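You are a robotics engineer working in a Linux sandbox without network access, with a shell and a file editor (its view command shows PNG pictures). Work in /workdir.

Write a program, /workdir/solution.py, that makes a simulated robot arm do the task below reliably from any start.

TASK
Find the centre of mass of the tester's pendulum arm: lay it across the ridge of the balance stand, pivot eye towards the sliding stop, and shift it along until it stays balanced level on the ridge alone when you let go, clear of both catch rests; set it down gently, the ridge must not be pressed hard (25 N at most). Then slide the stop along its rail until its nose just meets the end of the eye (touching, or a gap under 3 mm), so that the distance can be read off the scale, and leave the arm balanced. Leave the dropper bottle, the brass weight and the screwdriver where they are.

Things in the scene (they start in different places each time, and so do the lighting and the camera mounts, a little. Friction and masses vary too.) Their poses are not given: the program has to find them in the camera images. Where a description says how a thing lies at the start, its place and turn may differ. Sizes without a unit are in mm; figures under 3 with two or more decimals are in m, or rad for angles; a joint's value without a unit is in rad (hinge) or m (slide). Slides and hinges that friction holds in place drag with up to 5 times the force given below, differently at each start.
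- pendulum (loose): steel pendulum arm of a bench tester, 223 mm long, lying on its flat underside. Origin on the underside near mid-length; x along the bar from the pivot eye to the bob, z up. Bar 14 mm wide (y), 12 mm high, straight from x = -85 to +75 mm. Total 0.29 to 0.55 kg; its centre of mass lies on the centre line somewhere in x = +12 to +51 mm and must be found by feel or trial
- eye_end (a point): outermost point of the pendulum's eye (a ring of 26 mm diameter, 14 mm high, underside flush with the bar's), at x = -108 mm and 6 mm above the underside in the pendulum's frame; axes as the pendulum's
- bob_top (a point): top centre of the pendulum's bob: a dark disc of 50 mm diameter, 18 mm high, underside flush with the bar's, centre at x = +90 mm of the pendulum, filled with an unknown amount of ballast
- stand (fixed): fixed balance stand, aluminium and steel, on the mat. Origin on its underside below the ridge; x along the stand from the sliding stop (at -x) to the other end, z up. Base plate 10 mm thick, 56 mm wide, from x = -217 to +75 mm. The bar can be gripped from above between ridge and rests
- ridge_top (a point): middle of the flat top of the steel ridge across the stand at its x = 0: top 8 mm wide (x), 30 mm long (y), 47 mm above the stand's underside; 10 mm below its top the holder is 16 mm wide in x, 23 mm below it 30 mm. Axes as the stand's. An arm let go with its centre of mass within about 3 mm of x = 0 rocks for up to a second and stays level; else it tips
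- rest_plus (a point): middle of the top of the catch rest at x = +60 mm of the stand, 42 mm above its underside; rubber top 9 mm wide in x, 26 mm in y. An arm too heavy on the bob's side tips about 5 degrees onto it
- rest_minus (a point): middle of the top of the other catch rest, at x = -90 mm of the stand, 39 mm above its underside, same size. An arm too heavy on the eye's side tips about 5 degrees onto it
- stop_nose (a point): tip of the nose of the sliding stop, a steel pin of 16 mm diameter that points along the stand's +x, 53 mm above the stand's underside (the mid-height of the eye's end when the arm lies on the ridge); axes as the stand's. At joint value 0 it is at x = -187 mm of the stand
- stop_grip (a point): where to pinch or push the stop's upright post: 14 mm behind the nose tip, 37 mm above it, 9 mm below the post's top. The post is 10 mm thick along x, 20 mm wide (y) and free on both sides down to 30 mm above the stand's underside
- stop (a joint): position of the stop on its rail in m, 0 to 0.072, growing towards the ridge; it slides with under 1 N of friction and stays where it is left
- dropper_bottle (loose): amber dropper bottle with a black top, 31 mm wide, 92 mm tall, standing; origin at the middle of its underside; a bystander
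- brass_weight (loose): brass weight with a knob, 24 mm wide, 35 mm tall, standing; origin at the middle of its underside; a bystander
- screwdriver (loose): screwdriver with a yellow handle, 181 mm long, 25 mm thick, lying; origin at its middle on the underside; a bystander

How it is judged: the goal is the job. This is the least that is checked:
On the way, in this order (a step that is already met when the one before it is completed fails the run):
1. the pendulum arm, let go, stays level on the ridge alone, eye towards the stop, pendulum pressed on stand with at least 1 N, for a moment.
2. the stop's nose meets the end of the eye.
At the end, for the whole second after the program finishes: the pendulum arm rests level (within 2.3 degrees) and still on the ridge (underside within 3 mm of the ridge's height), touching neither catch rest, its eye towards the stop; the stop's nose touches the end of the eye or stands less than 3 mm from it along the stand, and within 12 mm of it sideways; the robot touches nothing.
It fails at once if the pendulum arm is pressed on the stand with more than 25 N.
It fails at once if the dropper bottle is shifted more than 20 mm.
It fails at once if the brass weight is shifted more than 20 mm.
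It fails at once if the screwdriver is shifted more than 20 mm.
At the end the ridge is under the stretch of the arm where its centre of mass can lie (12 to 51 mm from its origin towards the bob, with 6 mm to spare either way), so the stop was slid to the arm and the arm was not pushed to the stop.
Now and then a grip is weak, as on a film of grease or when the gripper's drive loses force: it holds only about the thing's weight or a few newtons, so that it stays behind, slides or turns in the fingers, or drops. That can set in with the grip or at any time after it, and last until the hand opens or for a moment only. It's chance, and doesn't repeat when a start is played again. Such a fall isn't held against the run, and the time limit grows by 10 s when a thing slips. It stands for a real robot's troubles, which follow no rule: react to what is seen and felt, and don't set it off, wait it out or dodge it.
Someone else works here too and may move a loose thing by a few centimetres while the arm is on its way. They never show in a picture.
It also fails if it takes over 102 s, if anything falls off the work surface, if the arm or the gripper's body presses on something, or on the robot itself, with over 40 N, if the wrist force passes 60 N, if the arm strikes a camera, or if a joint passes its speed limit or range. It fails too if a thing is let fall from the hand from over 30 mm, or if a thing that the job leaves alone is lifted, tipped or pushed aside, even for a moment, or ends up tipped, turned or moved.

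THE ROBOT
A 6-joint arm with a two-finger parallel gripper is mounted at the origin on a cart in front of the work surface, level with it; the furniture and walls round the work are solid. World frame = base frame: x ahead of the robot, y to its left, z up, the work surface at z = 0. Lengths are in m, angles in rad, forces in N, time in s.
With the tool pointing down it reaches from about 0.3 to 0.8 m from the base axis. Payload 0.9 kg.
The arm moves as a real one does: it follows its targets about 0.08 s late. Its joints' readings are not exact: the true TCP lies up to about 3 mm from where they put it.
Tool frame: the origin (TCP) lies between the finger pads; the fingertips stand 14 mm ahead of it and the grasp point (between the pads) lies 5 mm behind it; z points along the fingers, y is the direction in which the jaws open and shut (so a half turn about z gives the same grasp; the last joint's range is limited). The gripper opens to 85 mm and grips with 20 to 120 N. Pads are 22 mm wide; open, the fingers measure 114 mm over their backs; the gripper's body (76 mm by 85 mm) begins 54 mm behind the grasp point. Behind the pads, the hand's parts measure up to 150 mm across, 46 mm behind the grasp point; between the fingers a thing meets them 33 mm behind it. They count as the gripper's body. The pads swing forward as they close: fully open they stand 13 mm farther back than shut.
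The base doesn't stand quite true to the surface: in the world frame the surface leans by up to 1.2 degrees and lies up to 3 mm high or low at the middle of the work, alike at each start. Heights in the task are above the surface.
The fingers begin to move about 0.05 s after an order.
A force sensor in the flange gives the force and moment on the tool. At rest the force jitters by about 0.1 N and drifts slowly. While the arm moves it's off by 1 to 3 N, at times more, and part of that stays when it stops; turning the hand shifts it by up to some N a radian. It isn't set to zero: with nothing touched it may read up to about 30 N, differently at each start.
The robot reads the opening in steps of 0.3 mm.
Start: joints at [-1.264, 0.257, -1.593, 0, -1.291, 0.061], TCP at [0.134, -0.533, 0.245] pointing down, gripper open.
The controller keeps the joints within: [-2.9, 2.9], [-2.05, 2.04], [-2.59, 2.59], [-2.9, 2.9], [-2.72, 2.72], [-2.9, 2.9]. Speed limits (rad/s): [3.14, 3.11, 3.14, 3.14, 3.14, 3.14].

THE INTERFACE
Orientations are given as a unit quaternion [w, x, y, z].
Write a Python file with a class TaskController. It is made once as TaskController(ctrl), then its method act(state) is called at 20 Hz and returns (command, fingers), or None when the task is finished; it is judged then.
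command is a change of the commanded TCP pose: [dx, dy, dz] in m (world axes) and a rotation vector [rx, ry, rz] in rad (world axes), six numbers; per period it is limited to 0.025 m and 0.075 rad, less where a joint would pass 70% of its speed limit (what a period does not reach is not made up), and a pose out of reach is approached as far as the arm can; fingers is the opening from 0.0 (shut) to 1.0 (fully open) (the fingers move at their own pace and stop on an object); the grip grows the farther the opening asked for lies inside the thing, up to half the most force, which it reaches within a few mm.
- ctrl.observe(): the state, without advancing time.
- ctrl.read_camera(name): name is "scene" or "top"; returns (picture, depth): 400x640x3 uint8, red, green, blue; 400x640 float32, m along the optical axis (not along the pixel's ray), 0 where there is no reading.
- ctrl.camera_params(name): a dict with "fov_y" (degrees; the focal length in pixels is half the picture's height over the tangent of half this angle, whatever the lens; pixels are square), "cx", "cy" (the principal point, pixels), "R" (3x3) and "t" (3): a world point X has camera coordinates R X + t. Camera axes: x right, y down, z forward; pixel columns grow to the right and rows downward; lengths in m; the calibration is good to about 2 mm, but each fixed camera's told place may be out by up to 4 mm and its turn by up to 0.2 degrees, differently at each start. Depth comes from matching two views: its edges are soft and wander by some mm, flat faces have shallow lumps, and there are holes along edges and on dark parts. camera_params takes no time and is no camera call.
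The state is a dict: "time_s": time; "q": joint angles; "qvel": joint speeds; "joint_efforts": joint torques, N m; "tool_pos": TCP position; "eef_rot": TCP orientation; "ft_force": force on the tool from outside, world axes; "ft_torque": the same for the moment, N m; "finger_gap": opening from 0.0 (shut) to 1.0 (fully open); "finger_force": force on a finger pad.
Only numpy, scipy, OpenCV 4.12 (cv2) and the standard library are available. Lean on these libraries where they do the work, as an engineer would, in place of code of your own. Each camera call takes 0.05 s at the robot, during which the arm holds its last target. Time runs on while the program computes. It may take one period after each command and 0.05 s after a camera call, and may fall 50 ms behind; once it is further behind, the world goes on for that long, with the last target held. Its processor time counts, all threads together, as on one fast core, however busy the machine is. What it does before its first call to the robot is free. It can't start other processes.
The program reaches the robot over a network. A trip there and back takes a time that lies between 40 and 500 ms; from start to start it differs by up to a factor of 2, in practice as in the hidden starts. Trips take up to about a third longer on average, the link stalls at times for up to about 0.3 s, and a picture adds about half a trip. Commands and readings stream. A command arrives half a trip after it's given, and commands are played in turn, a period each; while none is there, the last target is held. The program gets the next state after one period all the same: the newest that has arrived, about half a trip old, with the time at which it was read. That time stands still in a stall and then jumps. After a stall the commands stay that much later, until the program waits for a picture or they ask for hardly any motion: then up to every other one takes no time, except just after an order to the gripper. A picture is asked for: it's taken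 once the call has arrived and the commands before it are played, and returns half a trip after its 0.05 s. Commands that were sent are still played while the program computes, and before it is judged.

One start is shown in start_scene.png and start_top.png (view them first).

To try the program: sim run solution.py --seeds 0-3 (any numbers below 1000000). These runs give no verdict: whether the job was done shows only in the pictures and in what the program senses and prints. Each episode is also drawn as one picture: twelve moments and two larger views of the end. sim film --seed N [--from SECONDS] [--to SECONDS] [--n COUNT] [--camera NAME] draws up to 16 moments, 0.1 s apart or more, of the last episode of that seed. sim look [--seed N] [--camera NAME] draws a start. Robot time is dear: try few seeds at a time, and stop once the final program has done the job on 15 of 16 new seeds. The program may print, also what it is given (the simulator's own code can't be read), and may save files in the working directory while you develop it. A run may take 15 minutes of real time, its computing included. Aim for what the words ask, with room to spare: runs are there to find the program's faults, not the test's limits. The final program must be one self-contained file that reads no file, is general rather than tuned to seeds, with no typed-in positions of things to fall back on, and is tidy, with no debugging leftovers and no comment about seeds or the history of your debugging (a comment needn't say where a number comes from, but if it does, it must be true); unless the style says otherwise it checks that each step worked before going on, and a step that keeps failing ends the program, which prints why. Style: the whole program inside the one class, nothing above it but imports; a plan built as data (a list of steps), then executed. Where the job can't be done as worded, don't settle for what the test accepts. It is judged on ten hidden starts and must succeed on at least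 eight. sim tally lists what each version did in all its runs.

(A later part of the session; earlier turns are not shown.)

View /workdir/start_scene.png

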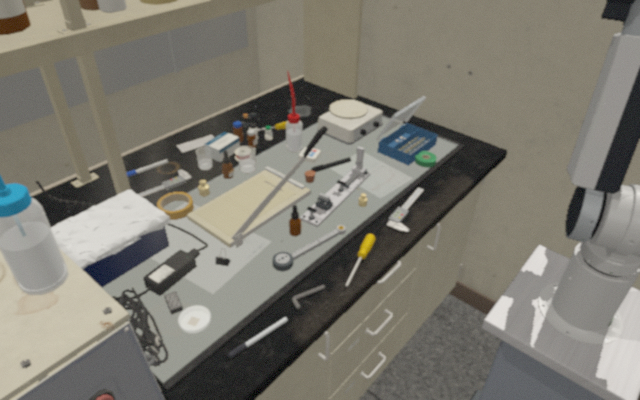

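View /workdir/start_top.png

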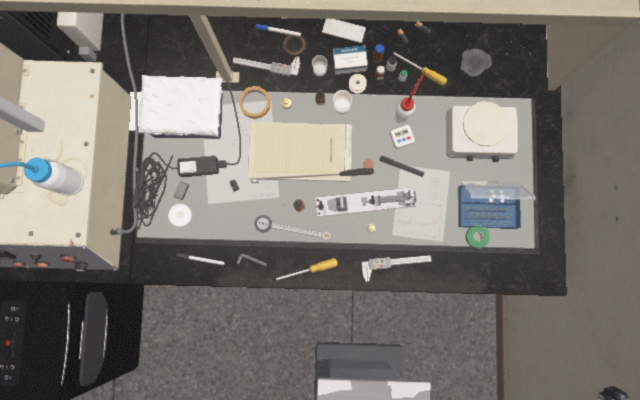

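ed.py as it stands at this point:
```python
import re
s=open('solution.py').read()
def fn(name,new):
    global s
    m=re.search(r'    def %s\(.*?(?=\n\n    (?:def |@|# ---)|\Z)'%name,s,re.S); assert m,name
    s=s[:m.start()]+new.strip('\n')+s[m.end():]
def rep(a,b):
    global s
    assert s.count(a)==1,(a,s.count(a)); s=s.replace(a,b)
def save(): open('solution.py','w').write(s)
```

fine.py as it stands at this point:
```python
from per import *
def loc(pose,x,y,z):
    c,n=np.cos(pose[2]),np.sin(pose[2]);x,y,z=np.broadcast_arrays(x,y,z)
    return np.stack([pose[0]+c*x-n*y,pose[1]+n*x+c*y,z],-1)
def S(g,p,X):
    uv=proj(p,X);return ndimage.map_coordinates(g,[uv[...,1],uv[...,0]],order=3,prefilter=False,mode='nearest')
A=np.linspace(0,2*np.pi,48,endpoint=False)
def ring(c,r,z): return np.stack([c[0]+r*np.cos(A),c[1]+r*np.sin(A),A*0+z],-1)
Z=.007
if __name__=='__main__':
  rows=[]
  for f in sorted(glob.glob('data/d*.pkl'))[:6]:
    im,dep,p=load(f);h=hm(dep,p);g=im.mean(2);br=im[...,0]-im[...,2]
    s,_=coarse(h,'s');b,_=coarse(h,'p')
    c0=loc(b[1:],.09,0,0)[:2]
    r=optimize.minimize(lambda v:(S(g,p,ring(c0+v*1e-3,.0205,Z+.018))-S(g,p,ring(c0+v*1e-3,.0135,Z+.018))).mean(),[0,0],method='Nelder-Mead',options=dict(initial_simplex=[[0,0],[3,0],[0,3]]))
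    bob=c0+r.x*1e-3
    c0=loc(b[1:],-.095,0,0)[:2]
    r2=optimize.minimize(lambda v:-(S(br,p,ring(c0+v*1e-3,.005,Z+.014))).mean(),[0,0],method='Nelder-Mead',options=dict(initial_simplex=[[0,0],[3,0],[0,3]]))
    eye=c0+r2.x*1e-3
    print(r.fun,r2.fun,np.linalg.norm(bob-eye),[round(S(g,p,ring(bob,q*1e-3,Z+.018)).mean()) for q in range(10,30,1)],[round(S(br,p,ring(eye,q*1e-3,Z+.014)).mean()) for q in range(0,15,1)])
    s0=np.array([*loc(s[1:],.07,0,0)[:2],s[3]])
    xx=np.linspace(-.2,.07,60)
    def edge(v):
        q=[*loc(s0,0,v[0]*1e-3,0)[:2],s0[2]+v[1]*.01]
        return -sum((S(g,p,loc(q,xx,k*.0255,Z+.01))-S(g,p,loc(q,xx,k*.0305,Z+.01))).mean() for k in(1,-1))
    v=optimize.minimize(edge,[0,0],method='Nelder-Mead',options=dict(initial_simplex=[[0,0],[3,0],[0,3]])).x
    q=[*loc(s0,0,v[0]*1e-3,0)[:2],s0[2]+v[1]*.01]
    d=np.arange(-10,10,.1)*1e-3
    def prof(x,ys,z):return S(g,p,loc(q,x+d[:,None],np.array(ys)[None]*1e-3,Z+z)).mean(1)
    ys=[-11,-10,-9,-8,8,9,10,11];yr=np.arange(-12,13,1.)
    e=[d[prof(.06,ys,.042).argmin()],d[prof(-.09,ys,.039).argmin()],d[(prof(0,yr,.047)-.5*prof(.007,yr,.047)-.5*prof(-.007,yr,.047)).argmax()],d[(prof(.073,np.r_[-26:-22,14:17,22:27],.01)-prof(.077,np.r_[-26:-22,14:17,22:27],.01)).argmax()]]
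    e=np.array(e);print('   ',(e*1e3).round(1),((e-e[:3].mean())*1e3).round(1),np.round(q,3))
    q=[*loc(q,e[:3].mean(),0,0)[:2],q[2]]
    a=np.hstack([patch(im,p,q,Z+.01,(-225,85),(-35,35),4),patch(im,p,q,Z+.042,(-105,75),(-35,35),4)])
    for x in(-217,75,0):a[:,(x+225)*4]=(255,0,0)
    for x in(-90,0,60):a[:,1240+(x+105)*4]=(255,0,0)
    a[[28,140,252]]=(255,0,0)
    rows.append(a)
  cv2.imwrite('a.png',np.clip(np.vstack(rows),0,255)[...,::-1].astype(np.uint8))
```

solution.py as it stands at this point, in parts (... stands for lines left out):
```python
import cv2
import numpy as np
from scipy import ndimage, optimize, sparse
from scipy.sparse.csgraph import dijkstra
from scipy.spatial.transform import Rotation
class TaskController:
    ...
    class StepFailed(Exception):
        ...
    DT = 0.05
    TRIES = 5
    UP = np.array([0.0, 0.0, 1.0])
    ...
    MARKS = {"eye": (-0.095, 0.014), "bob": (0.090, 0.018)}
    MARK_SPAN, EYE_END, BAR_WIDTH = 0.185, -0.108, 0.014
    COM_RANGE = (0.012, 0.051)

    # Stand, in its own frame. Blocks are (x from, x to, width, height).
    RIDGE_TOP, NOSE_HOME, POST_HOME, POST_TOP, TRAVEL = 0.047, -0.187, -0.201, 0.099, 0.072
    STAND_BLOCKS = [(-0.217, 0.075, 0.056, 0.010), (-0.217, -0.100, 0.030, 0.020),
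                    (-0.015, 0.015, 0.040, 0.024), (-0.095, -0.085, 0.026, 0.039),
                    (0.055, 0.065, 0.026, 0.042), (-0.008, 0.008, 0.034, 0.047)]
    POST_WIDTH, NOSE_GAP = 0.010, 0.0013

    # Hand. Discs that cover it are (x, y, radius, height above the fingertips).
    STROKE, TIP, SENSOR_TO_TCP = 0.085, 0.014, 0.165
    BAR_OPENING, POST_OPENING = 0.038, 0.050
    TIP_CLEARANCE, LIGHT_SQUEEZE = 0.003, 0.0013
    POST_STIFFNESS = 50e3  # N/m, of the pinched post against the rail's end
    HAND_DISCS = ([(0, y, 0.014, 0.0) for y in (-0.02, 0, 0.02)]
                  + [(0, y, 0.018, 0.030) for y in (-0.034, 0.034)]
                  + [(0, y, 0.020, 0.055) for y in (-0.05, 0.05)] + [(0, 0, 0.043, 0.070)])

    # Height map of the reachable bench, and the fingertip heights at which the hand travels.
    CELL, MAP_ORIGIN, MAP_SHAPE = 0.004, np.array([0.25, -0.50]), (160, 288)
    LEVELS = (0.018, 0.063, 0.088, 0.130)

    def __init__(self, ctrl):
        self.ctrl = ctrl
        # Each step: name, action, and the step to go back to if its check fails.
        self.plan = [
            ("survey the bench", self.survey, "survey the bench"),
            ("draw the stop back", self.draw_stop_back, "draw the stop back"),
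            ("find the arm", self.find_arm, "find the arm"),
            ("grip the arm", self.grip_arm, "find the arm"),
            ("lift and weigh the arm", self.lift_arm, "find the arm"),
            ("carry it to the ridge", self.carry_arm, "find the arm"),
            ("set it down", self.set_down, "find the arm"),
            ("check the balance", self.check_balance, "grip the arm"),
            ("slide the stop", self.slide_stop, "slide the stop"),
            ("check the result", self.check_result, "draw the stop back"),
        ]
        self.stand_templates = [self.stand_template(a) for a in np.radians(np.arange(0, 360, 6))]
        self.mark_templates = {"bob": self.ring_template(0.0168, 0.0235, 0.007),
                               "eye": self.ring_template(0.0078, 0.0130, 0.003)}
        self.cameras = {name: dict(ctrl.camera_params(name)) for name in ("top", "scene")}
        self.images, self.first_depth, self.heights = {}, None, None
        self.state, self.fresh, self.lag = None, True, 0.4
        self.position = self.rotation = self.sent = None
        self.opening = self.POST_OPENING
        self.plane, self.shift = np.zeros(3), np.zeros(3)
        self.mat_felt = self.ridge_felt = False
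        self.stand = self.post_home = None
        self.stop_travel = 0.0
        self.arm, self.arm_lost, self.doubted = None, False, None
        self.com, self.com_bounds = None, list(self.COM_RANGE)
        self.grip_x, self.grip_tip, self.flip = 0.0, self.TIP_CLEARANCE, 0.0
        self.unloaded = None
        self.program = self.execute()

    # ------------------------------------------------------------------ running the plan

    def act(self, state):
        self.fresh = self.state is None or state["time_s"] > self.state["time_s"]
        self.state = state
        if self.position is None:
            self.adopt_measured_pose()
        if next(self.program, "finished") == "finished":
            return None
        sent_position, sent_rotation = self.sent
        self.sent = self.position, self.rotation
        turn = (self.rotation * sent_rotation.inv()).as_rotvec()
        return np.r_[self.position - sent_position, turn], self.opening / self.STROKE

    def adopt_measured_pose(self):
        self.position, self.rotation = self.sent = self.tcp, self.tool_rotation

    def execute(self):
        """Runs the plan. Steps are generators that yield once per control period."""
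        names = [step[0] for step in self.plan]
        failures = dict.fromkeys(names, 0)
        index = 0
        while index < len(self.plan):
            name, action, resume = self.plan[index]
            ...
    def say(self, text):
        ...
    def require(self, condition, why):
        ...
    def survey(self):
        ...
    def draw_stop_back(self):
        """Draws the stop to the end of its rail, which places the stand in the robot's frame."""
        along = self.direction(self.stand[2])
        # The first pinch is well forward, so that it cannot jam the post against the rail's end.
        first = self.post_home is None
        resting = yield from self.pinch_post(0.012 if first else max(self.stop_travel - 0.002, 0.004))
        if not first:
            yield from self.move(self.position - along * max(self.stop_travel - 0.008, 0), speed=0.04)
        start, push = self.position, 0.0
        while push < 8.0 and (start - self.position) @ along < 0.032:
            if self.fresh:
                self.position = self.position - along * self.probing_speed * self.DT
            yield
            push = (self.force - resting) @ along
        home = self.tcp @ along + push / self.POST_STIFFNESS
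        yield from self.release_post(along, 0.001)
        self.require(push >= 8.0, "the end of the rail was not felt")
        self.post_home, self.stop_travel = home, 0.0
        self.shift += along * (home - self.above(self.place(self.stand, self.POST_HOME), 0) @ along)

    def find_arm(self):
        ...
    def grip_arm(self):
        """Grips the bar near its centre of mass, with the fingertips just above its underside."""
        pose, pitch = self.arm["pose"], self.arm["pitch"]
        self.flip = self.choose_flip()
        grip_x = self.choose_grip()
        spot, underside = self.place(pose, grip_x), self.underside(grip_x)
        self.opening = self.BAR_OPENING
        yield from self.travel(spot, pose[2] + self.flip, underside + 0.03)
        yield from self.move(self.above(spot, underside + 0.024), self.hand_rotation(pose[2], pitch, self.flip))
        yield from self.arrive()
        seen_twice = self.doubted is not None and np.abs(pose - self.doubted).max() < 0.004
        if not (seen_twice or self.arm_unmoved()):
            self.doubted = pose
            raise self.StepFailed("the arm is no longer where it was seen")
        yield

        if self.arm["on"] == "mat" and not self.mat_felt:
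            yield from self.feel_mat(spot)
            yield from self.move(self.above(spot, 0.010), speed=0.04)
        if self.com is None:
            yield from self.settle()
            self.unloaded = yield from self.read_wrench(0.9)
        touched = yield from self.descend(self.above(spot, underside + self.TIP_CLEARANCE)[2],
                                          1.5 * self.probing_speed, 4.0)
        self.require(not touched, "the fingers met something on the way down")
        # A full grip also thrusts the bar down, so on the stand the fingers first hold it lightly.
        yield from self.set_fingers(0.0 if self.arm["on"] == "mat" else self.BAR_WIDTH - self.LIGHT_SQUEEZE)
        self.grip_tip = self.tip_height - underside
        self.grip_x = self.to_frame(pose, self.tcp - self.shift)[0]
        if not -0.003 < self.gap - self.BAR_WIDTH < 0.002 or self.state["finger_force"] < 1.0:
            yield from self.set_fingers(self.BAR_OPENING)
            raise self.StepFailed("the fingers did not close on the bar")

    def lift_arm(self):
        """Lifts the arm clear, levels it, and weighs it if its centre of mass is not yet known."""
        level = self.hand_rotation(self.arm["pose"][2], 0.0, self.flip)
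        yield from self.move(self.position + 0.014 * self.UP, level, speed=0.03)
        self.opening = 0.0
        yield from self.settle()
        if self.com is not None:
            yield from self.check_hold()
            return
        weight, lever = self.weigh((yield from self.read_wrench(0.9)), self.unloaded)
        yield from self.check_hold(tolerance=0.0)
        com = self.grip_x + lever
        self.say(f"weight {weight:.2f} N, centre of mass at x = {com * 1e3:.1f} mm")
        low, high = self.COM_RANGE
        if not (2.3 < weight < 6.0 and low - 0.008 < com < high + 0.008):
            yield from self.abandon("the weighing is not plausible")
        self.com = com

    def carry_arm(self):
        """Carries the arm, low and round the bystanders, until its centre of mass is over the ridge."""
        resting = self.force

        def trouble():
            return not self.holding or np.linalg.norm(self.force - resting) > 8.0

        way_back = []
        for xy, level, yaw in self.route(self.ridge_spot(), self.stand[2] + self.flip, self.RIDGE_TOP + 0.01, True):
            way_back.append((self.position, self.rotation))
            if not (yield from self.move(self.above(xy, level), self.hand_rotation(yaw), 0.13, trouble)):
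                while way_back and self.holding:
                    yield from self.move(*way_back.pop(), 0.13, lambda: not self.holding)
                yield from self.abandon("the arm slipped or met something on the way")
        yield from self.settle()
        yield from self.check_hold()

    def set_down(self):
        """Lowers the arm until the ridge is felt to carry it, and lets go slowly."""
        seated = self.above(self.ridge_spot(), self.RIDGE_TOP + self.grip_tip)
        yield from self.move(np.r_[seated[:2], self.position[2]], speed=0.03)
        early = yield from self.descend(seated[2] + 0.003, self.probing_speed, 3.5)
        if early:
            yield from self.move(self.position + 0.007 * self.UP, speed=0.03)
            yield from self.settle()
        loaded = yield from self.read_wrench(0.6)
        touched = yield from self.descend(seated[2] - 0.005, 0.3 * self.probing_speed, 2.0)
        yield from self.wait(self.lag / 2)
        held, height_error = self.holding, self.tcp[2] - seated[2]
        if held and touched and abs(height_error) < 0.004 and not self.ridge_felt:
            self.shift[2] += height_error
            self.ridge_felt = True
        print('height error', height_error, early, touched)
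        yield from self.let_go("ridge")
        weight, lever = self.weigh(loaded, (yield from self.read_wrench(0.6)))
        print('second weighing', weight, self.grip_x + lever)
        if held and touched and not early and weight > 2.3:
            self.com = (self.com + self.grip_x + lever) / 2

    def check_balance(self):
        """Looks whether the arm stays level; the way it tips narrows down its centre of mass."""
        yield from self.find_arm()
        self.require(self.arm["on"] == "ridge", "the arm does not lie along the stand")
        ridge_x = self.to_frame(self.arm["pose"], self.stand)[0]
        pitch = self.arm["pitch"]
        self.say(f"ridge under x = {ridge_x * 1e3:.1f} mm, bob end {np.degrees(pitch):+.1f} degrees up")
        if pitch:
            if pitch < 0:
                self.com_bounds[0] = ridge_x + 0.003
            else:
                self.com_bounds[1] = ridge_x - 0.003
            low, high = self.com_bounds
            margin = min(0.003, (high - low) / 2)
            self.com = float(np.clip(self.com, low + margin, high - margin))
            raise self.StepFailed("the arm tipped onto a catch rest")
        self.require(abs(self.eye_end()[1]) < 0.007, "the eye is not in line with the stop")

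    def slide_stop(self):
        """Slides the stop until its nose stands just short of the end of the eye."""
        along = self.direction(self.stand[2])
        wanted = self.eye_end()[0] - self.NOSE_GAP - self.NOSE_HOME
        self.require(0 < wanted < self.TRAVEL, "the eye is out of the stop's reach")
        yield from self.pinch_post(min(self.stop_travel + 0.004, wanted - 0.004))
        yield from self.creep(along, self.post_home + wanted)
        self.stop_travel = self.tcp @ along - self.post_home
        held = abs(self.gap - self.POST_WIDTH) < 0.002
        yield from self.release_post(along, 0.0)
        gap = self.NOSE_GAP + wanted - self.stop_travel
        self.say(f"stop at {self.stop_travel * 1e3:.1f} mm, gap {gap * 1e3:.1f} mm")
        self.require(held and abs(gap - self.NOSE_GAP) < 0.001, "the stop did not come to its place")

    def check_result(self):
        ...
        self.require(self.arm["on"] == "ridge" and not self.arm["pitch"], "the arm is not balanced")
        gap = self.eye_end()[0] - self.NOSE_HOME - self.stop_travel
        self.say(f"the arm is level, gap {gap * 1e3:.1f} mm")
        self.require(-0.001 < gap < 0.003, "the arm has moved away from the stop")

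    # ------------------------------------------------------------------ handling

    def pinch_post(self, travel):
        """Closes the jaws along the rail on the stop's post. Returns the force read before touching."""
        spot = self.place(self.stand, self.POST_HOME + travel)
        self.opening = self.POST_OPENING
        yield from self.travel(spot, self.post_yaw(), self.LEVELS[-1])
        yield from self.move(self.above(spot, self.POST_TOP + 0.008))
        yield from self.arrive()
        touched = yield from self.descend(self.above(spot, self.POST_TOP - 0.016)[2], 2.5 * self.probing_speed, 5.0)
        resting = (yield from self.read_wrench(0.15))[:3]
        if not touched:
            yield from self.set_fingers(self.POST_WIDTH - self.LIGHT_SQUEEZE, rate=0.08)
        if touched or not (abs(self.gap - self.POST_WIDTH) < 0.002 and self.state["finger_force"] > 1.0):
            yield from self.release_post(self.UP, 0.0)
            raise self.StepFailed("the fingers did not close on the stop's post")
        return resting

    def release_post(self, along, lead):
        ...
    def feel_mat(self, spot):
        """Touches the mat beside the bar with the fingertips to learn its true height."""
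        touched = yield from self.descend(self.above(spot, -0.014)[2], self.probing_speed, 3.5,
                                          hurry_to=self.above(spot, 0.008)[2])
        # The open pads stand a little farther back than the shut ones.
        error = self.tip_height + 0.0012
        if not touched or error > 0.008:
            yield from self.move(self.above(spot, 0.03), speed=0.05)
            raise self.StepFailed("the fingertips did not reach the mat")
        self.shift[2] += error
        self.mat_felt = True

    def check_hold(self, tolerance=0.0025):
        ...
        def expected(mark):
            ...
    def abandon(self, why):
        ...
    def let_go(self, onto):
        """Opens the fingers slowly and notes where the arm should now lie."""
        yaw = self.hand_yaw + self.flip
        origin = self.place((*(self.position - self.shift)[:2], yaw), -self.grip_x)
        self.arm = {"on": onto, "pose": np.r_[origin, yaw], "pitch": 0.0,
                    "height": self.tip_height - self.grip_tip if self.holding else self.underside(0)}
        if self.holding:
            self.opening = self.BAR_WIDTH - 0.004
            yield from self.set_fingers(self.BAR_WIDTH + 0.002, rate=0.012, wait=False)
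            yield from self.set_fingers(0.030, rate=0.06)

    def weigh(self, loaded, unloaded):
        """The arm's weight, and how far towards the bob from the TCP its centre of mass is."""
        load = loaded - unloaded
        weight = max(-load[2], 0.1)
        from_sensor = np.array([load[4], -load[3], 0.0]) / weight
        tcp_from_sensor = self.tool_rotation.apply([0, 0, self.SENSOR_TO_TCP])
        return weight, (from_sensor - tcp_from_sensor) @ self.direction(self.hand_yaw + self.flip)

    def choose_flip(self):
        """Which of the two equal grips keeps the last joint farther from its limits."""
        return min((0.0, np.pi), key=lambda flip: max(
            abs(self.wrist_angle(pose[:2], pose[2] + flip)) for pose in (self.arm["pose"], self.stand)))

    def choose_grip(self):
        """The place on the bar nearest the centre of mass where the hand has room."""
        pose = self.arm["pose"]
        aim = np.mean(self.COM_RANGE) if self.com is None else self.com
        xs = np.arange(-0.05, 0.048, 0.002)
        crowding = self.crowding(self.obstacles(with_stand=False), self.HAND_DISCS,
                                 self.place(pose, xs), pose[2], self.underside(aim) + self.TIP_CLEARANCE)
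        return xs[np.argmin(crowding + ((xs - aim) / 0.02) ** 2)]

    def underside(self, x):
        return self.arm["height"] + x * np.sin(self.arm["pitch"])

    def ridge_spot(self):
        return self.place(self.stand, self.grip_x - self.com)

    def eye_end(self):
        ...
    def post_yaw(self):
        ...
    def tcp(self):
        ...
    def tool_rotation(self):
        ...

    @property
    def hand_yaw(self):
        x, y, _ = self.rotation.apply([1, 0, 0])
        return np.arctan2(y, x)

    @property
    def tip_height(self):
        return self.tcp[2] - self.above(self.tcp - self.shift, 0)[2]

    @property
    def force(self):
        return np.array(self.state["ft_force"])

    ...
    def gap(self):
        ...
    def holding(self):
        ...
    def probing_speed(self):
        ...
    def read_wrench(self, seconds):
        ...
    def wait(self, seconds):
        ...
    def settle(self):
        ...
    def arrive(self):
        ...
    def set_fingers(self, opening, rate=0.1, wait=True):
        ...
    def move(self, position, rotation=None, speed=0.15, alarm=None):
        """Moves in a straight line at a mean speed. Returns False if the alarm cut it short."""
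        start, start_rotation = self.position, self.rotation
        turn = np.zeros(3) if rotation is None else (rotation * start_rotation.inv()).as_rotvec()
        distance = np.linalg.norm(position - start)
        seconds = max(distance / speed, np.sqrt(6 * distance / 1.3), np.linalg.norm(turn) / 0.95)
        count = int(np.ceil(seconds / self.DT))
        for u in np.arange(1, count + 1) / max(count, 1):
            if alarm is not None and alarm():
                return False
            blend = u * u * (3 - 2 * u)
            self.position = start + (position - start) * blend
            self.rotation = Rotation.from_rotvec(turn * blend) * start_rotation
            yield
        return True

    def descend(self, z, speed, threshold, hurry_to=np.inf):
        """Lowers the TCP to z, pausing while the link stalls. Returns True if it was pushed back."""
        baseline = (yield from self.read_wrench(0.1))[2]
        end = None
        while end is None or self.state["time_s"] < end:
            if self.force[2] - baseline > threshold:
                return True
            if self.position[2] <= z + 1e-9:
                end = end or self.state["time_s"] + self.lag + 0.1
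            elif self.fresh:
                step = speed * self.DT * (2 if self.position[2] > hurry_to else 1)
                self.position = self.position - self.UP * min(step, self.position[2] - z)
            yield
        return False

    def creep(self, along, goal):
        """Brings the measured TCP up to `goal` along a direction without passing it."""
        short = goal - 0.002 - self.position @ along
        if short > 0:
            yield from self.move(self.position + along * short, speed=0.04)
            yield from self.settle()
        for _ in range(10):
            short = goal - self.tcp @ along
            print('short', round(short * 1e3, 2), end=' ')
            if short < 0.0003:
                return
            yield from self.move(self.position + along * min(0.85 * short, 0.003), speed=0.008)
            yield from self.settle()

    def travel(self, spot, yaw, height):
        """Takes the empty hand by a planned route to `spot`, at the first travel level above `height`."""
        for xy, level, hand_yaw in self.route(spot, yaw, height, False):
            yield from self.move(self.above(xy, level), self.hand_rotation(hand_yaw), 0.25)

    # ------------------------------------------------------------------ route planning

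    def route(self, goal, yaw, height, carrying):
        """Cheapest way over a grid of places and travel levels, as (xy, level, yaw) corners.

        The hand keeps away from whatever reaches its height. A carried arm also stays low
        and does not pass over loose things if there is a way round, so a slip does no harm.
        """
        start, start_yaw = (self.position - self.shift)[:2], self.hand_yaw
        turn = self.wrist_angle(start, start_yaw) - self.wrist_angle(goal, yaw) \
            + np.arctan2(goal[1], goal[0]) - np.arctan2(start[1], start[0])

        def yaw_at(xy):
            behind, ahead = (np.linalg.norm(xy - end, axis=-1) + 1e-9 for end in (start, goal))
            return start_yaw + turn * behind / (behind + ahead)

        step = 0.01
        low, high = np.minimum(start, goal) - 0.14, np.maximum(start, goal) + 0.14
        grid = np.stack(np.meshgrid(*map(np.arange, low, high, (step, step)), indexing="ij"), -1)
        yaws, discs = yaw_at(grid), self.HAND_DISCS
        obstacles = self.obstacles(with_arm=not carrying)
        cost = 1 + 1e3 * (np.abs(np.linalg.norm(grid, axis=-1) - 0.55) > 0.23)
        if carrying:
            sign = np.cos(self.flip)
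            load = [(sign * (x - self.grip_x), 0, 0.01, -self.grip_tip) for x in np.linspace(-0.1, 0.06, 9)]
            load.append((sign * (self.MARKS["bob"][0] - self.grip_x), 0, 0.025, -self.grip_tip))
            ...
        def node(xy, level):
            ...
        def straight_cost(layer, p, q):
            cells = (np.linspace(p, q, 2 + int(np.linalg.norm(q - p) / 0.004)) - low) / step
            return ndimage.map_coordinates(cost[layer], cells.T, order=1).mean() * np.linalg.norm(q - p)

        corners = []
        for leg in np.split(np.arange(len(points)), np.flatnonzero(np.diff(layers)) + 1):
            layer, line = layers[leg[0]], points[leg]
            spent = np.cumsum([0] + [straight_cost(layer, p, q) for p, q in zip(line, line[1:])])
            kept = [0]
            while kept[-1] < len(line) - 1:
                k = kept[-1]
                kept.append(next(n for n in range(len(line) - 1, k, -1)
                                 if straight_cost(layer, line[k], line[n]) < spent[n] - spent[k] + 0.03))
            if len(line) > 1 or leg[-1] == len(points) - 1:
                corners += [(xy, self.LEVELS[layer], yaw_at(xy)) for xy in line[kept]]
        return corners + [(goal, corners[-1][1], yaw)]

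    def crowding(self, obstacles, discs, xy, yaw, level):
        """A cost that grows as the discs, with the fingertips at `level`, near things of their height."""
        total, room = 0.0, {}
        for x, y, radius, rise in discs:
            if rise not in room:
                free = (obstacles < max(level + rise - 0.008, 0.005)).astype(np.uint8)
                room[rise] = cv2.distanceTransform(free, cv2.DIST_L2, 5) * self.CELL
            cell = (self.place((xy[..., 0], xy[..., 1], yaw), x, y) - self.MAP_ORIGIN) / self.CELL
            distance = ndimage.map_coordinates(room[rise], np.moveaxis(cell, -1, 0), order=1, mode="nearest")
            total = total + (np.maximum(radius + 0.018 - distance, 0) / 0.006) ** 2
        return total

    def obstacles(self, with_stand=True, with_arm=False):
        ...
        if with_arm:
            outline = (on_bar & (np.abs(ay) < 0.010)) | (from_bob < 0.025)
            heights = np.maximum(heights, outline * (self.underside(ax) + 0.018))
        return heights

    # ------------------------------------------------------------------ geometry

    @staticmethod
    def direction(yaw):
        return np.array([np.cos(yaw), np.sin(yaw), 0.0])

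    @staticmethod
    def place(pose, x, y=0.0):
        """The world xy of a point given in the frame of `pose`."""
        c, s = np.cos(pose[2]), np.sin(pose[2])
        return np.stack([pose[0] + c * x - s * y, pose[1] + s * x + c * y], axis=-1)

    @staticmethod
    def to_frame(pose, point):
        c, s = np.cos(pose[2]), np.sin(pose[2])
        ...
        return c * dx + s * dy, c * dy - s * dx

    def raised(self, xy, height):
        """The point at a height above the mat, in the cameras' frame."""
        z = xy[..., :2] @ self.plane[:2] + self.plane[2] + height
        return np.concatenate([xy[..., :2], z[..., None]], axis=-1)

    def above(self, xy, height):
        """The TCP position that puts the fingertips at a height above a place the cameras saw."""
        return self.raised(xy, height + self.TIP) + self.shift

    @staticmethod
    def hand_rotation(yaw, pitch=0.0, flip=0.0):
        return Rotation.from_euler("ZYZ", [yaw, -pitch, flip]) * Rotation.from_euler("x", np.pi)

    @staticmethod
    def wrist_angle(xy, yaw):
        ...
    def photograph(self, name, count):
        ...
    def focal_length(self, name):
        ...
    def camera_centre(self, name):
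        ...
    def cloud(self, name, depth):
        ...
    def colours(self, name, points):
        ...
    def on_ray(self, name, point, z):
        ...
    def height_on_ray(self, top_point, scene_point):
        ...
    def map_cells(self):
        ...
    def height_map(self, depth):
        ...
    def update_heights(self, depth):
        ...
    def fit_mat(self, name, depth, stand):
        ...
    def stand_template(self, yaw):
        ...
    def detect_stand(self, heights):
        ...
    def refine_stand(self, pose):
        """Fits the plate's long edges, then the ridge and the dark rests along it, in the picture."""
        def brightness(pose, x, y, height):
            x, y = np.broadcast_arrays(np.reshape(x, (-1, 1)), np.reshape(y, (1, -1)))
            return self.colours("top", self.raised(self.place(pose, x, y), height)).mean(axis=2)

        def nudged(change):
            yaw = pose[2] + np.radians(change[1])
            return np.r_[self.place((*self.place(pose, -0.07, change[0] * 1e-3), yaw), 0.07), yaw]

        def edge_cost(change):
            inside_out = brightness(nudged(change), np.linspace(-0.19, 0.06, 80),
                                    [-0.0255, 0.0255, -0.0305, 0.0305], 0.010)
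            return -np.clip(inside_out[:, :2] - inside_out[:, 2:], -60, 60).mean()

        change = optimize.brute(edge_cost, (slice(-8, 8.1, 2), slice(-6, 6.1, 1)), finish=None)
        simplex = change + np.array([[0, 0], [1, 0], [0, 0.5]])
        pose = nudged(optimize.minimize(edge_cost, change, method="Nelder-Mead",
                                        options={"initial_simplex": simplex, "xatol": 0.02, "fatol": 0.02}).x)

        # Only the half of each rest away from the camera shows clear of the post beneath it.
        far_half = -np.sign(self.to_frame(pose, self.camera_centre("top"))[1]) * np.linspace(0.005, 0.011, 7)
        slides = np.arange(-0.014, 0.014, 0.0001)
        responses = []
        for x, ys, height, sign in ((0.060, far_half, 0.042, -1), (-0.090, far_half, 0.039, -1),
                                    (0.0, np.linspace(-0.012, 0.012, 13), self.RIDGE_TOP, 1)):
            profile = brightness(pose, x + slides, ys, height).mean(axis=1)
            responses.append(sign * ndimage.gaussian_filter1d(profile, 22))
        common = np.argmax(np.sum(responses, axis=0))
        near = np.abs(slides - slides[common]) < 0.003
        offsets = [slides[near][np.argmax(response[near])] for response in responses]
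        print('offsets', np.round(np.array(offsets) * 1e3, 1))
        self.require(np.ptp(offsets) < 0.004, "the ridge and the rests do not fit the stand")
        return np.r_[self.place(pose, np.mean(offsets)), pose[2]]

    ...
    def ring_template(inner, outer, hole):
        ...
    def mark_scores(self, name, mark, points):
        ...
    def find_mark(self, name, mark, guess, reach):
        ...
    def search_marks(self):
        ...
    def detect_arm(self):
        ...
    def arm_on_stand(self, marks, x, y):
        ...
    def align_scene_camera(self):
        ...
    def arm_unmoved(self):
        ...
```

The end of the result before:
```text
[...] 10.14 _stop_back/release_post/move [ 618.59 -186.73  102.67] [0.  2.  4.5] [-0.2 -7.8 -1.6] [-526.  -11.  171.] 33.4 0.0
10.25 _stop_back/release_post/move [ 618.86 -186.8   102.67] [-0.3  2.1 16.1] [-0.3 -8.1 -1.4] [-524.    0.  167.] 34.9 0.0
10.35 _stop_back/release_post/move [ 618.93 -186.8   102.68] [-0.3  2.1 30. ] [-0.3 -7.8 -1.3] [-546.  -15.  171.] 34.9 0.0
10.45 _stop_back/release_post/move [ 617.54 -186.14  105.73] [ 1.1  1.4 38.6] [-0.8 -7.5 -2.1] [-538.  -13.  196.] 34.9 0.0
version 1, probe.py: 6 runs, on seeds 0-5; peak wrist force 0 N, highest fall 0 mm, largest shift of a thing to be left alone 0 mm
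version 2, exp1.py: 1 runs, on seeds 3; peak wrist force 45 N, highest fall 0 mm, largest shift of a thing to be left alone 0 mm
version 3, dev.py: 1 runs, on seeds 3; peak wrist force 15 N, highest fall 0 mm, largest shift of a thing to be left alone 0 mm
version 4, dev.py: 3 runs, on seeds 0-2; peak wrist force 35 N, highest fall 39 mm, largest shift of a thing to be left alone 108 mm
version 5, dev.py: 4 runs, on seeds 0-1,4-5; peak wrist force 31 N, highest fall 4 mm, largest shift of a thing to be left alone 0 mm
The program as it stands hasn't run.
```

```bash
cd /workdir; cat > e3.py <<'E'
from ed import *
import ed
ed.s=ed.s.replace('self.tcp','self.tip')
fn('act','''
    def act(self, state):
        self.fresh = self.state is None or state["time_s"] > self.state["time_s"]
        self.state = state
        if self.position is None:
            self.adopt_measured_pose()
        if next(self.program, "finished") == "finished":
            return None
        tcp = self.position - self.rotation.apply([0, 0, self.TCP_TO_TIP])
        command = np.r_[tcp - self.sent_tcp, (self.rotation * self.sent_rotation.inv()).as_rotvec()]
        self.sent_tcp, self.sent_rotation = tcp, self.rotation
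        return command, self.opening / self.STROKE
''')
fn('adopt_measured_pose','''
    def adopt_measured_pose(self):
        self.position, self.sent_tcp = self.tip, np.array(self.state["tool_pos"])
        self.rotation = self.sent_rotation = self.tool_rotation
''')
rep("self.position = self.rotation = self.sent = None","self.position = self.rotation = self.sent_tcp = self.sent_rotation = None")
rep("STROKE, TIP, SENSOR_TO_TCP = 0.085, 0.014, 0.165","STROKE, TCP_TO_TIP, SENSOR_TO_TIP, SENSOR_TO_DRAG = 0.085, 0.014, 0.192, 0.03")
fn('tcp','''
    def tip(self):
        """The point between the fingertips; self.position is its target."""
        return self.state["tool_pos"] + self.tool_rotation.apply([0, 0, self.TCP_TO_TIP])
''')
rep('''    @property
    def tip_height(self):''','''    @property
    def hand_lean(self):
        return np.arcsin(self.rotation.apply([0, 0, 1]) @ self.direction(self.stand[2] + np.pi / 2))

    @property
    def tip_height(self):''')
fn('above','''
    def above(self, xy, height):
        """The point at a height above a place the cameras saw, in the robot's frame."""
        return self.raised(xy, height) + self.shift
''')
rep('''    @staticmethod
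    def hand_rotation(yaw, pitch=0.0, flip=0.0):
        return Rotation.from_euler("ZYZ", [yaw, -pitch, flip]) * Rotation.from_euler("x", np.pi)
''','''    def hand_rotation(self, yaw, lean=0.0, pitch=0.0, flip=0.0):
        """The hand pointing down; `lean` rolls it about the stand's long axis."""
        return (Rotation.from_rotvec(lean * self.direction(self.stand[2]))
                * Rotation.from_euler("ZYZ", [yaw, -pitch, flip]) * Rotation.from_euler("x", np.pi))
''')
fn('weigh','''
    def weigh(self, loaded, unloaded):
        """The arm's weight, and how far towards the bob from the fingertips its centre of mass is."""
        force, moment = np.split(loaded - unloaded, 2)
        weight = max(-force[2], 0.1)
        # Gravity has no sideways part, so that much of the reading is sensor error, moment included.
        moment = moment - np.cross(-self.SENSOR_TO_DRAG * self.UP, force)
        from_sensor = np.array([moment[1], -moment[0], 0.0]) / weight
        tip_from_sensor = self.tool_rotation.apply([0, 0, self.SENSOR_TO_TIP])
        return weight, (from_sensor - tip_from_sensor) @ self.direction(self.hand_yaw + self.flip)
''')
rep('''        rotation = self.hand_rotation''','''        rotation = self.hand_rotation''') if False else None
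rep('''        yield from self.travel(spot, pose[2] + self.flip, underside + 0.03)
        yield from self.move(self.above(spot, underside + 0.024), self.hand_rotation(pose[2], pitch, self.flip))
''','''        lean = 0.0 if on_mat else self.choose_lean(spot, pose[2], underside)
        yield from self.travel(spot, pose[2] + self.flip, underside + 0.03, lean)
        yield from self.move(self.above(spot, underside + 0.023), self.hand_rotation(pose[2], lean, pitch, self.flip))
''')
rep('''        pose, pitch = self.arm["pose"], self.arm["pitch"]
        self.flip''','''        pose, pitch, on_mat = self.arm["pose"], self.arm["pitch"], self.arm["on"] == "mat"
        self.flip''')
rep('''        if self.arm["on"] == "mat" and not self.mat_felt:''','''        if on_mat and self.com is None:''')
rep('''            yield from self.move(self.above(spot, 0.010), speed=0.04)
        if self.com is None:
            yield from self.settle()
            self.unloaded = yield from self.read_wrench(0.9)
        touched = yield from self.descend(self.above(spot, underside + self.TIP_CLEARANCE)[2],
                                          1.5 * self.probing_speed, 4.0)
''','''            # The sensor's zero depends on the last motion, so it is read after a rise, as the weight will be.
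            yield from self.move(self.above(spot, 0.010), speed=0.04)
            yield from self.settle()
            self.unloaded = yield from self.read_wrench(0.9)
        grip_z = self.above(spot, underside + self.TIP_CLEARANCE + 0.006 * abs(lean))[2]
        touched = yield from self.descend(grip_z, 1.5 * self.probing_speed, 4.0)
''')
rep('''set_fingers(0.0 if self.arm["on"] == "mat" else''','''set_fingers(0.0 if on_mat else''')
rep("self.gap - self.BAR_WIDTH < 0.002 or","self.gap - self.BAR_WIDTH < 0.003 or")
rep("        self.mat_felt = True\n","");rep("self.mat_felt = self.ridge_felt = False","self.ridge_felt = False")
fn('lift_arm','''
    def lift_arm(self):
        """Lifts the arm clear, levels it, and weighs it if its centre of mass is not yet known."""
        level = self.hand_rotation(self.arm["pose"][2] + self.flip, self.hand_lean)
        yield from self.move(self.position + 0.014 * self.UP, level, speed=0.03)
        self.opening = 0.0
        yield from self.settle()
        to_weigh = self.com is None and self.unloaded is not None
        loaded = (yield from self.read_wrench(0.9)) if to_weigh and self.holding else None
        yield from self.check_hold(tolerance=0.0)
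        low, high = self.COM_RANGE
        if to_weigh:
            weight, lever = self.weigh(loaded, self.unloaded)
            com = self.grip_x + lever
            self.say(f"weight {weight:.2f} N, centre of mass at x = {com * 1e3:.1f} mm")
            if not (2.3 < weight < 6.2 and low - 0.008 < com < high + 0.008):
                yield from self.abandon("the weighing is not plausible")
            self.com = float(np.clip(com, low, high))
        elif self.com is None:
            self.com = (low + high) / 2
''')
rep('''        self.flip = self.choose_flip()
''','''        self.flip, self.unloaded = self.choose_flip(), None
''')
rep('''        way_back = []
        for xy, level, yaw in self.route(self.ridge_spot(), self.stand[2] + self.flip, self.RIDGE_TOP + 0.01, True):
            way_back.append((self.position, self.rotation))
            if not (yield from self.move(self.above(xy, level), self.hand_rotation(yaw), 0.13, trouble)):
''','''        spot, way_back = self.ridge_spot(), []
        lean = self.choose_lean(spot, self.stand[2], self.RIDGE_TOP)
        for corner in self.route(spot, self.stand[2] + self.flip, self.RIDGE_TOP + 0.01, lean, carrying=True):
            way_back.append((self.position, self.rotation))
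            if not (yield from self.move(*corner, 0.13, trouble)):
''')
rep('''        seated = self.above(self.ridge_spot(), self.RIDGE_TOP + self.grip_tip)
''','''        low_edge = self.BAR_WIDTH / 2 * abs(self.hand_lean)
        seated = self.above(self.ridge_spot(), self.RIDGE_TOP + self.grip_tip + low_edge)
''')
rep("seated[2] + 0.003, self.probing","seated[2] + 0.0035, self.probing")
rep("if held and touched and not early and weight > 2.3:","if held and touched and not early and 2.3 < weight < 6.2 and abs(self.grip_x + lever - self.com) < 0.02:")
rep("margin = min(0.003, (high - low) / 2)","margin = min(0.002, (high - low) / 2)")
rep('''        yield from self.travel(spot, self.post_yaw(), self.LEVELS[-1])
''','''        lean = self.choose_lean(self.place(self.stand, self.POST_HOME + destination), self.post_yaw(), self.POST_TOP)
        yield from self.travel(spot, self.post_yaw(), self.LEVELS[-1], lean)
''')
rep('''    def pinch_post(self, travel):
        """Closes the jaws along the rail on the stop's post. Returns the force read before touching."""''','''    def pinch_post(self, travel, destination):
        """Closes the jaws along the rail on the stop's post. Returns the force read before touching."""''')
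rep("max(self.stop_travel - 0.002, 0.004))","max(self.stop_travel - 0.002, 0.004), self.stop_travel)")
rep("wanted - 0.004))","wanted - 0.004), wanted)")
rep("home = self.tip @ along + push / self.POST_STIFFNESS","home = self.tip @ along + push / self.POST_STIFFNESS + self.LOST_MOTION")
rep("    POST_STIFFNESS = 50e3  # N/m, of the pinched post against the rail's end\n","    POST_STIFFNESS = 50e3  # N/m, of the pinched post against the rail's end\n    LOST_MOTION = 0.0009  # measured: what the hand travels between pulling the stop and pushing it\n")
rep("self.shift += along * (home - self.above","self.shift += along * (home - self.LOST_MOTION / 2 - self.above")
rep("POST_WIDTH, NOSE_GAP = 0.010, 0.0013","POST_WIDTH, NOSE_GAP = 0.010, 0.0011")
rep("self.place(pose, np.mean(offsets))","self.place(pose, np.average(offsets, weights=(1, 1, 4)))")
rep('''            return (self.tip - self.shift + along * (x - self.grip_x)
                    + self.UP * (height - self.TIP - self.grip_tip))''','''            return (self.tip - self.shift + along * (x - self.grip_x)
                    + self.rotation.apply([0, 0, self.grip_tip - height]))''')
rep('''    def underside(self, x):''','''    def choose_lean(self, spot, yaw, height):
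        """The least sideways lean that keeps the wide upper part of the hand off tall things."""
        leans = np.linspace(-0.21, 0.21, 43)
        upper = self.place((*spot, self.stand[2]), 0.0, -0.09 * leans)
        crowding = self.crowding(self.obstacles(with_stand=False), self.HAND_DISCS[-3:], upper, yaw,
                                 height + 0.025, margin=0.008)
        print('lean', leans[np.argmin(crowding + (leans / 0.3) ** 2)].round(2), end=' ')
        return leans[np.argmin(crowding + (leans / 0.3) ** 2)]

    def underside(self, x):''')
rep("def crowding(self, obstacles, discs, xy, yaw, level):","def crowding(self, obstacles, discs, xy, yaw, level, margin=0.018):")
rep("radius + 0.018 - distance","radius + margin - distance")
fn('travel','''
    def travel(self, spot, yaw, height, lean=0.0):
        """Takes the empty hand by a planned route to `spot`, at the first travel level above `height`."""
        for corner in self.route(spot, yaw, height, lean, carrying=False):
            yield from self.move(*corner, 0.25)
''')
rep("def route(self, goal, yaw, height, carrying):","def route(self, goal, yaw, height, lean, carrying):")
rep("as (xy, level, yaw) corners.","as (position, rotation) corners.")
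rep('''        def yaw_at(xy):
            behind, ahead = (np.linalg.norm(xy - end, axis=-1) + 1e-9 for end in (start, goal))
            return start_yaw + turn * behind / (behind + ahead)
''','''        def progress(xy):
            behind, ahead = (np.linalg.norm(xy - end, axis=-1) + 1e-9 for end in (start, goal))
            return behind / (behind + ahead)
''')
rep("yaws, discs = yaw_at(grid), self.HAND_DISCS","yaws, discs = start_yaw + turn * progress(grid), self.HAND_DISCS")
rep('''                corners += [(xy, self.LEVELS[layer], yaw_at(xy)) for xy in line[kept]]
        return corners + [(goal, corners[-1][1], yaw)]
''','''                corners += [(xy, self.LEVELS[layer], progress(xy)) for xy in line[kept]]
        corners.append((goal, corners[-1][1], 1.0))
        start_lean = self.hand_lean
        return [(self.above(xy, level), self.hand_rotation(start_yaw + turn * u, start_lean + (lean - start_lean) * u))
                for xy, level, u in corners]
''')
rep('''        baseline = (yield from self.read_wrench(0.1))[2]
''','''        baseline = (yield from self.read_wrench(0.1))[:3]
''')
rep("            if self.force[2] - baseline > threshold:","            if self.force[2] - baseline[2] > threshold or np.linalg.norm(self.force - baseline) > 18.0:")
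rep("Lowers the TCP to z","Lowers the fingertips to z");rep("Brings the measured TCP up","Brings the measured fingertips up")
rep("count = int(np.ceil(seconds / self.DT))","count = int(np.ceil(seconds / self.DT - 0.01))")
save()
E
python3 e3.py
sed -i "s/s.pics.append((s.state\['time_s'\],name,s.images\[name\].astype(np.float16),d.astype(np.float32)))/s.pics.append((s.state['time_s'],name,s.images[name].round().astype(np.uint8),d.astype(np.float16) if name=='top' and count>1 else None))/" wrap.txt
sed -i "s/s.pinch_post(s.stop_travel-.004)/s.pinch_post(s.stop_travel-.004,s.stop_travel)/; s/e0+.0015/e0+.0012/" cal.txt
cat > off2.py <<'E'
exec(open('off.py').read().split('out=[]')[0])
for f in sorted(glob.glob('data/d*.pkl')):
    d=pickle.load(open(f,'rb'));t=T(C(d));t.act(d['st'])
    print('\n',t.stand,end=' ');t.choose_lean(t.stand[:2],t.stand[2],.047);t.choose_lean(t.place(t.stand,-.135),t.post_yaw(),.099)
    r=t.hand_rotation(t.stand[2],-.1);t.rotation=r;print(t.hand_lean,r.apply([0,0,-1]));print()
E
python3 off2.py | grep lean
```

```text
 [0.6454 0.122  1.4258] lean -0.08 lean 0.0 -0.10000000000000016 [-0.0988  0.0144  0.995 ]
 [0.6232 0.0737 1.5977] lean 0.0 lean 0.0 -0.10000000000000013 [-0.0998 -0.0027  0.995 ]
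 [0.6463 0.1049 1.7083] lean -0.17 lean 0.0 -0.10000000000000014 [-0.0989 -0.0137  0.995 ]
 [0.599  0.0849 1.4477] lean 0.0 lean 0.0 -0.10000000000000014 [-0.0991  0.0123  0.995 ]
 [0.6312 0.016  1.508 ] lean 0.0 lean 0.0 -0.10000000000000013 [-0.0996  0.0063  0.995 ]
 [0.5849 0.0315 1.4391] lean 0.0 lean 0.0 -0.10000000000000014 [-0.099   0.0131  0.995 ]
```

```bash
cd /workdir; cat > e4.py <<'E'
from ed import *
rep("margin=0.008)","margin=0.012)")
rep("BAR_OPENING, POST_OPENING = 0.038, 0.050","BAR_OPENING, RIDGE_OPENING, POST_OPENING = 0.038, 0.028, 0.050")
rep("        self.opening = self.BAR_OPENING\n","        opening = self.opening = self.RIDGE_OPENING if self.arm[\"on\"] == \"ridge\" else self.BAR_OPENING\n")
rep("yield from self.set_fingers(self.BAR_OPENING)","yield from self.set_fingers(opening)")
rep("self.set_fingers(0.030, rate=0.06)","self.set_fingers(self.RIDGE_OPENING, rate=0.06)")
save()
E
python3 e4.py; python3 off2.py | grep lean; cat solution.py wrap.txt cal.txt > dev.py; cat > flt.sh <<'E'
sed -E 's/\[(top|scene) (bob|eye) -?[0-9.]+\] ?//g; s/np.float64//g; s/([0-9]\.[0-9]{4})[0-9]+/\1/g' | grep -v -E '^ *$|stand score|undersides|drawn' | grep -v -E "^ +> "
E
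sim run dev.py --seeds 0,1,6,7 | tee out.txt | bash flt.sh
```

```text
 [0.6454 0.122  1.4258] lean -0.12 lean 0.0 -0.10000000000000016 [-0.0988  0.0144  0.995 ]
 [0.6232 0.0737 1.5977] lean 0.0 lean 0.0 -0.10000000000000013 [-0.0998 -0.0027  0.995 ]
 [0.6463 0.1049 1.7083] lean -0.21 lean 0.0 -0.10000000000000014 [-0.0989 -0.0137  0.995 ]
 [0.599  0.0849 1.4477] lean 0.0 lean 0.0 -0.10000000000000014 [-0.0991  0.0123  0.995 ]
 [0.6312 0.016  1.508 ] lean 0.0 lean 0.0 -0.10000000000000013 [-0.0996  0.0063  0.995 ]
 [0.5849 0.0315 1.4391] lean 0.0 lean 0.0 -0.10000000000000014 [-0.099   0.0131  0.995 ]
seed 0: stopped at 55.69 s: the program stopped with an error, or used up its computing time (55.69 s, 0.68 s of it while the program computed)
  peaks (forces smoothed over 0.04 s; joint_speed as a share of its limit): {'wrist_N': 18.31, 'joint_speed': 0.34}
  printed:
    Traceback (most recent call last):
      File "/workdir/dev.py", line 994, in act
        r=super().act(st)
      File "/workdir/dev.py", line 90, in act
        if next(self.program, "finished") == "finished":
           ~~~~^^^^^^^^^^^^^^^^^^^^^^^^^^
      File "/workdir/dev.py", line 109, in execute
        yield from action()
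      File "/workdir/dev.py", line 1011, in cal
        tr=s.tcp@along-s.post_home
           ^^^^^
    AttributeError: 'TaskController' object has no attribute 'tcp'. Did you mean: 'tip'?
    id 1614
    offsets [-1.9 -2.  -1. ]
    align [[-8.0, -1.4, 0.0], [-8.6, -1.2, 0.0]]
    lean 0.0    > 3.6 ['draw_stop_back'] shift [0. 0. 0.]
    hold -3.6792e-05 -0.0027
    rises [(-0.0014), (0.0005)]
     25.4 s  weight 5.15 N, centre of mass at x = 39.8 mm
    lean -0.16    > 25.4 ['carry_arm'] shift [-2.8 -0.4 -1.9]
    hold -0.0004 0.0001
    rises [(-0.0031), (-0.0005)]
    height error 0.0007 False True
    second weighing 5.2884 0.0400
    pitch 0.1146
     38.8 s  ridge under x = 40.1 mm, bob end +0.0 degrees up
    lean 0.0    > 38.8 ['slide_stop'] shift [-2.6 -0.4 -1.2]
    short 1.95 short 0.64 short 0.03  47.6 s  stop at 37.8 mm, gap 1.1 mm
    pitch 0.0006
     48.5 s  the arm is level, gap 1.1 mm
    lean 0.0    > 48.5 ['cal'] shift [-2.6 -0.4 -1.2]
    short 2.47 short 0.29 
seed 1: stopped at 58.63 s: the program stopped with an error, or used up its computing time (58.63 s, 0.68 s of it while the program computed)
  peaks (forces smoothed over 0.04 s; joint_speed as a share of its limit): {'wrist_N': 14.85, 'joint_speed': 0.35}
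  printed:
    Traceback (most recent call last):
      File "/workdir/dev.py", line 994, in act
        r=super().act(st)
      File "/workdir/dev.py", line 90, in act
        if next(self.program, "finished") == "finished":
           ~~~~^^^^^^^^^^^^^^^^^^^^^^^^^^
      File "/workdir/dev.py", line 109, in execute
        yield from action()
      File "/workdir/dev.py", line 1011, in cal
        tr=s.tcp@along-s.post_home
           ^^^^^
    AttributeError: 'TaskController' object has no attribute 'tcp'. Did you mean: 'tip'?
    id 8153
    offsets [-1.9 -1.1 -2.1]
    align [[3.2, -2.6, 0.0], [3.5, -1.8, 0.0]]
    lean 0.0    > 3.7 ['draw_stop_back'] shift [0. 0. 0.]
    hold 0.0004 0.0019
    rises [(-0.0014)]
     25.0 s  weight 3.29 N, centre of mass at x = 17.7 mm
    lean -0.15    > 25.0 ['carry_arm'] shift [ 2.7 -6.  -1.8]
    hold 0.0008 1.6874e-05
    rises [(-0.0044), (-0.0014)]
    height error 0.0005 False True
    second weighing 3.2852 0.0150
    pitch 0.5282
     38.9 s  ridge under x = 17.9 mm, bob end +0.0 degrees up
    lean 0.0    > 38.9 ['slide_stop'] shift [ 2.7 -6.  -1.2]
    short 5.74 short 2.95 short 0.46 short 0.14  49.5 s  stop at 59.9 mm, gap 1.2 mm
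    pitch 0.5933
     50.5 s  the arm is level, gap 1.2 mm
    lean 0.0    > 50.5 ['cal'] shift [ 2.7 -6.  -1.2]
    short 5.7 short 2.92 short 0.6 short 0.18 
seed 6: stopped at 59.30 s: the program stopped with an error, or used up its computing time (59.3 s, 0.56 s of it while the program computed)
  peaks (forces smoothed over 0.04 s; joint_speed as a share of its limit): {'wrist_N': 19.43, 'joint_speed': 0.36}
  printed:
    Traceback (most recent call last):
      File "/workdir/dev.py", line 994, in act
        r=super().act(st)
      File "/workdir/dev.py", line 90, in act
        if next(self.program, "finished") == "finished":
           ~~~~^^^^^^^^^^^^^^^^^^^^^^^^^^
      File "/workdir/dev.py", line 109, in execute
        yield from action()
      File "/workdir/dev.py", line 1011, in cal
        tr=s.tcp@along-s.post_home
           ^^^^^
    AttributeError: 'TaskController' object has no attribute 'tcp'. Did you mean: 'tip'?
    id 7811
    offsets [-1.2 -0.8 -1.4]
    align [[4.5, 0.7, 0.0], [3.5, 0.3, 0.0]]
    lean 0.0    > 3.6 ['draw_stop_back'] shift [0. 0. 0.]
    hold -0.0002 -0.0010
    rises [(-0.0009), (0.0001)]
     25.5 s  weight 3.41 N, centre of mass at x = 23.3 mm
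    lean -0.05    > 25.5 ['carry_arm'] shift [-0.9  1.6 -1.7]
    hold -4.1094e-05 -0.0003
    rises [(0.0002), (0.0014)]
    height error 4.9252e-05 False True
    second weighing 2.7785 0.0257
    pitch -0.1106
     39.5 s  ridge under x = 23.1 mm, bob end +0.0 degrees up
    lean 0.0    > 39.5 ['slide_stop'] shift [-1.3  1.6 -1.6]
    short 5.39 short 2.53 short 0.37 short 0.15  50.0 s  stop at 54.6 mm, gap 1.2 mm
    pitch -0.9234
     50.9 s  the arm is level, gap 1.1 mm
    lean 0.0    > 50.9 ['cal'] shift [-1.3  1.6 -1.6]
    short 6.02 short 3.33 short 0.68 short 0.16 
seed 7: stopped at 63.35 s: the program stopped with an error, or used up its computing time (63.35 s, 0.68 s of it while the program computed)
  peaks (forces smoothed over 0.04 s; joint_speed as a share of its limit): {'wrist_N': 19.18, 'joint_speed': 0.36}
  printed:
    Traceback (most recent call last):
      File "/workdir/dev.py", line 994, in act
        r=super().act(st)
      File "/workdir/dev.py", line 90, in act
        if next(self.program, "finished") == "finished":
           ~~~~^^^^^^^^^^^^^^^^^^^^^^^^^^
      File "/workdir/dev.py", line 109, in execute
        yield from action()
      File "/workdir/dev.py", line 1011, in cal
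        tr=s.tcp@along-s.post_home
           ^^^^^
    AttributeError: 'TaskController' object has no attribute 'tcp'. Did you mean: 'tip'?
    id 8922
    offsets [1.  1.8 0.5]
    align [[-3.4, -1.9, 0.0], [-5.2, -0.4, 0.0]]
    lean 0.0    > 3.9 ['draw_stop_back'] shift [0. 0. 0.]
    hold -0.0006 -0.0021
    rises [(-0.0014), (-0.0013)]
     27.7 s  weight 4.01 N, centre of mass at x = 32.5 mm
    lean 0.0    > 27.7 ['carry_arm'] shift [-2.2 -1.1  0.9]
    hold -0.0004 -0.0002
    rises [(-0.0028)]
    height error 0.0001 False True
    second weighing 4.0882 0.0329
    pitch -1.1832
     41.9 s  ridge under x = 31.6 mm, bob end +0.0 degrees up
    lean 0.0    > 41.9 ['slide_stop'] shift [-2.5 -1.1  1. ]
    short 5.41 short 2.58 short 0.37 short 0.14  53.2 s  stop at 46.2 mm, gap 1.2 mm
    pitch -1.3233
     54.1 s  the arm is level, gap 0.6 mm
    lean 0.0    > 54.1 ['cal'] shift [-2.5 -1.1  1. ]
    short 5.37 short 2.81 short 0.71 short 0.16 
4 run
```

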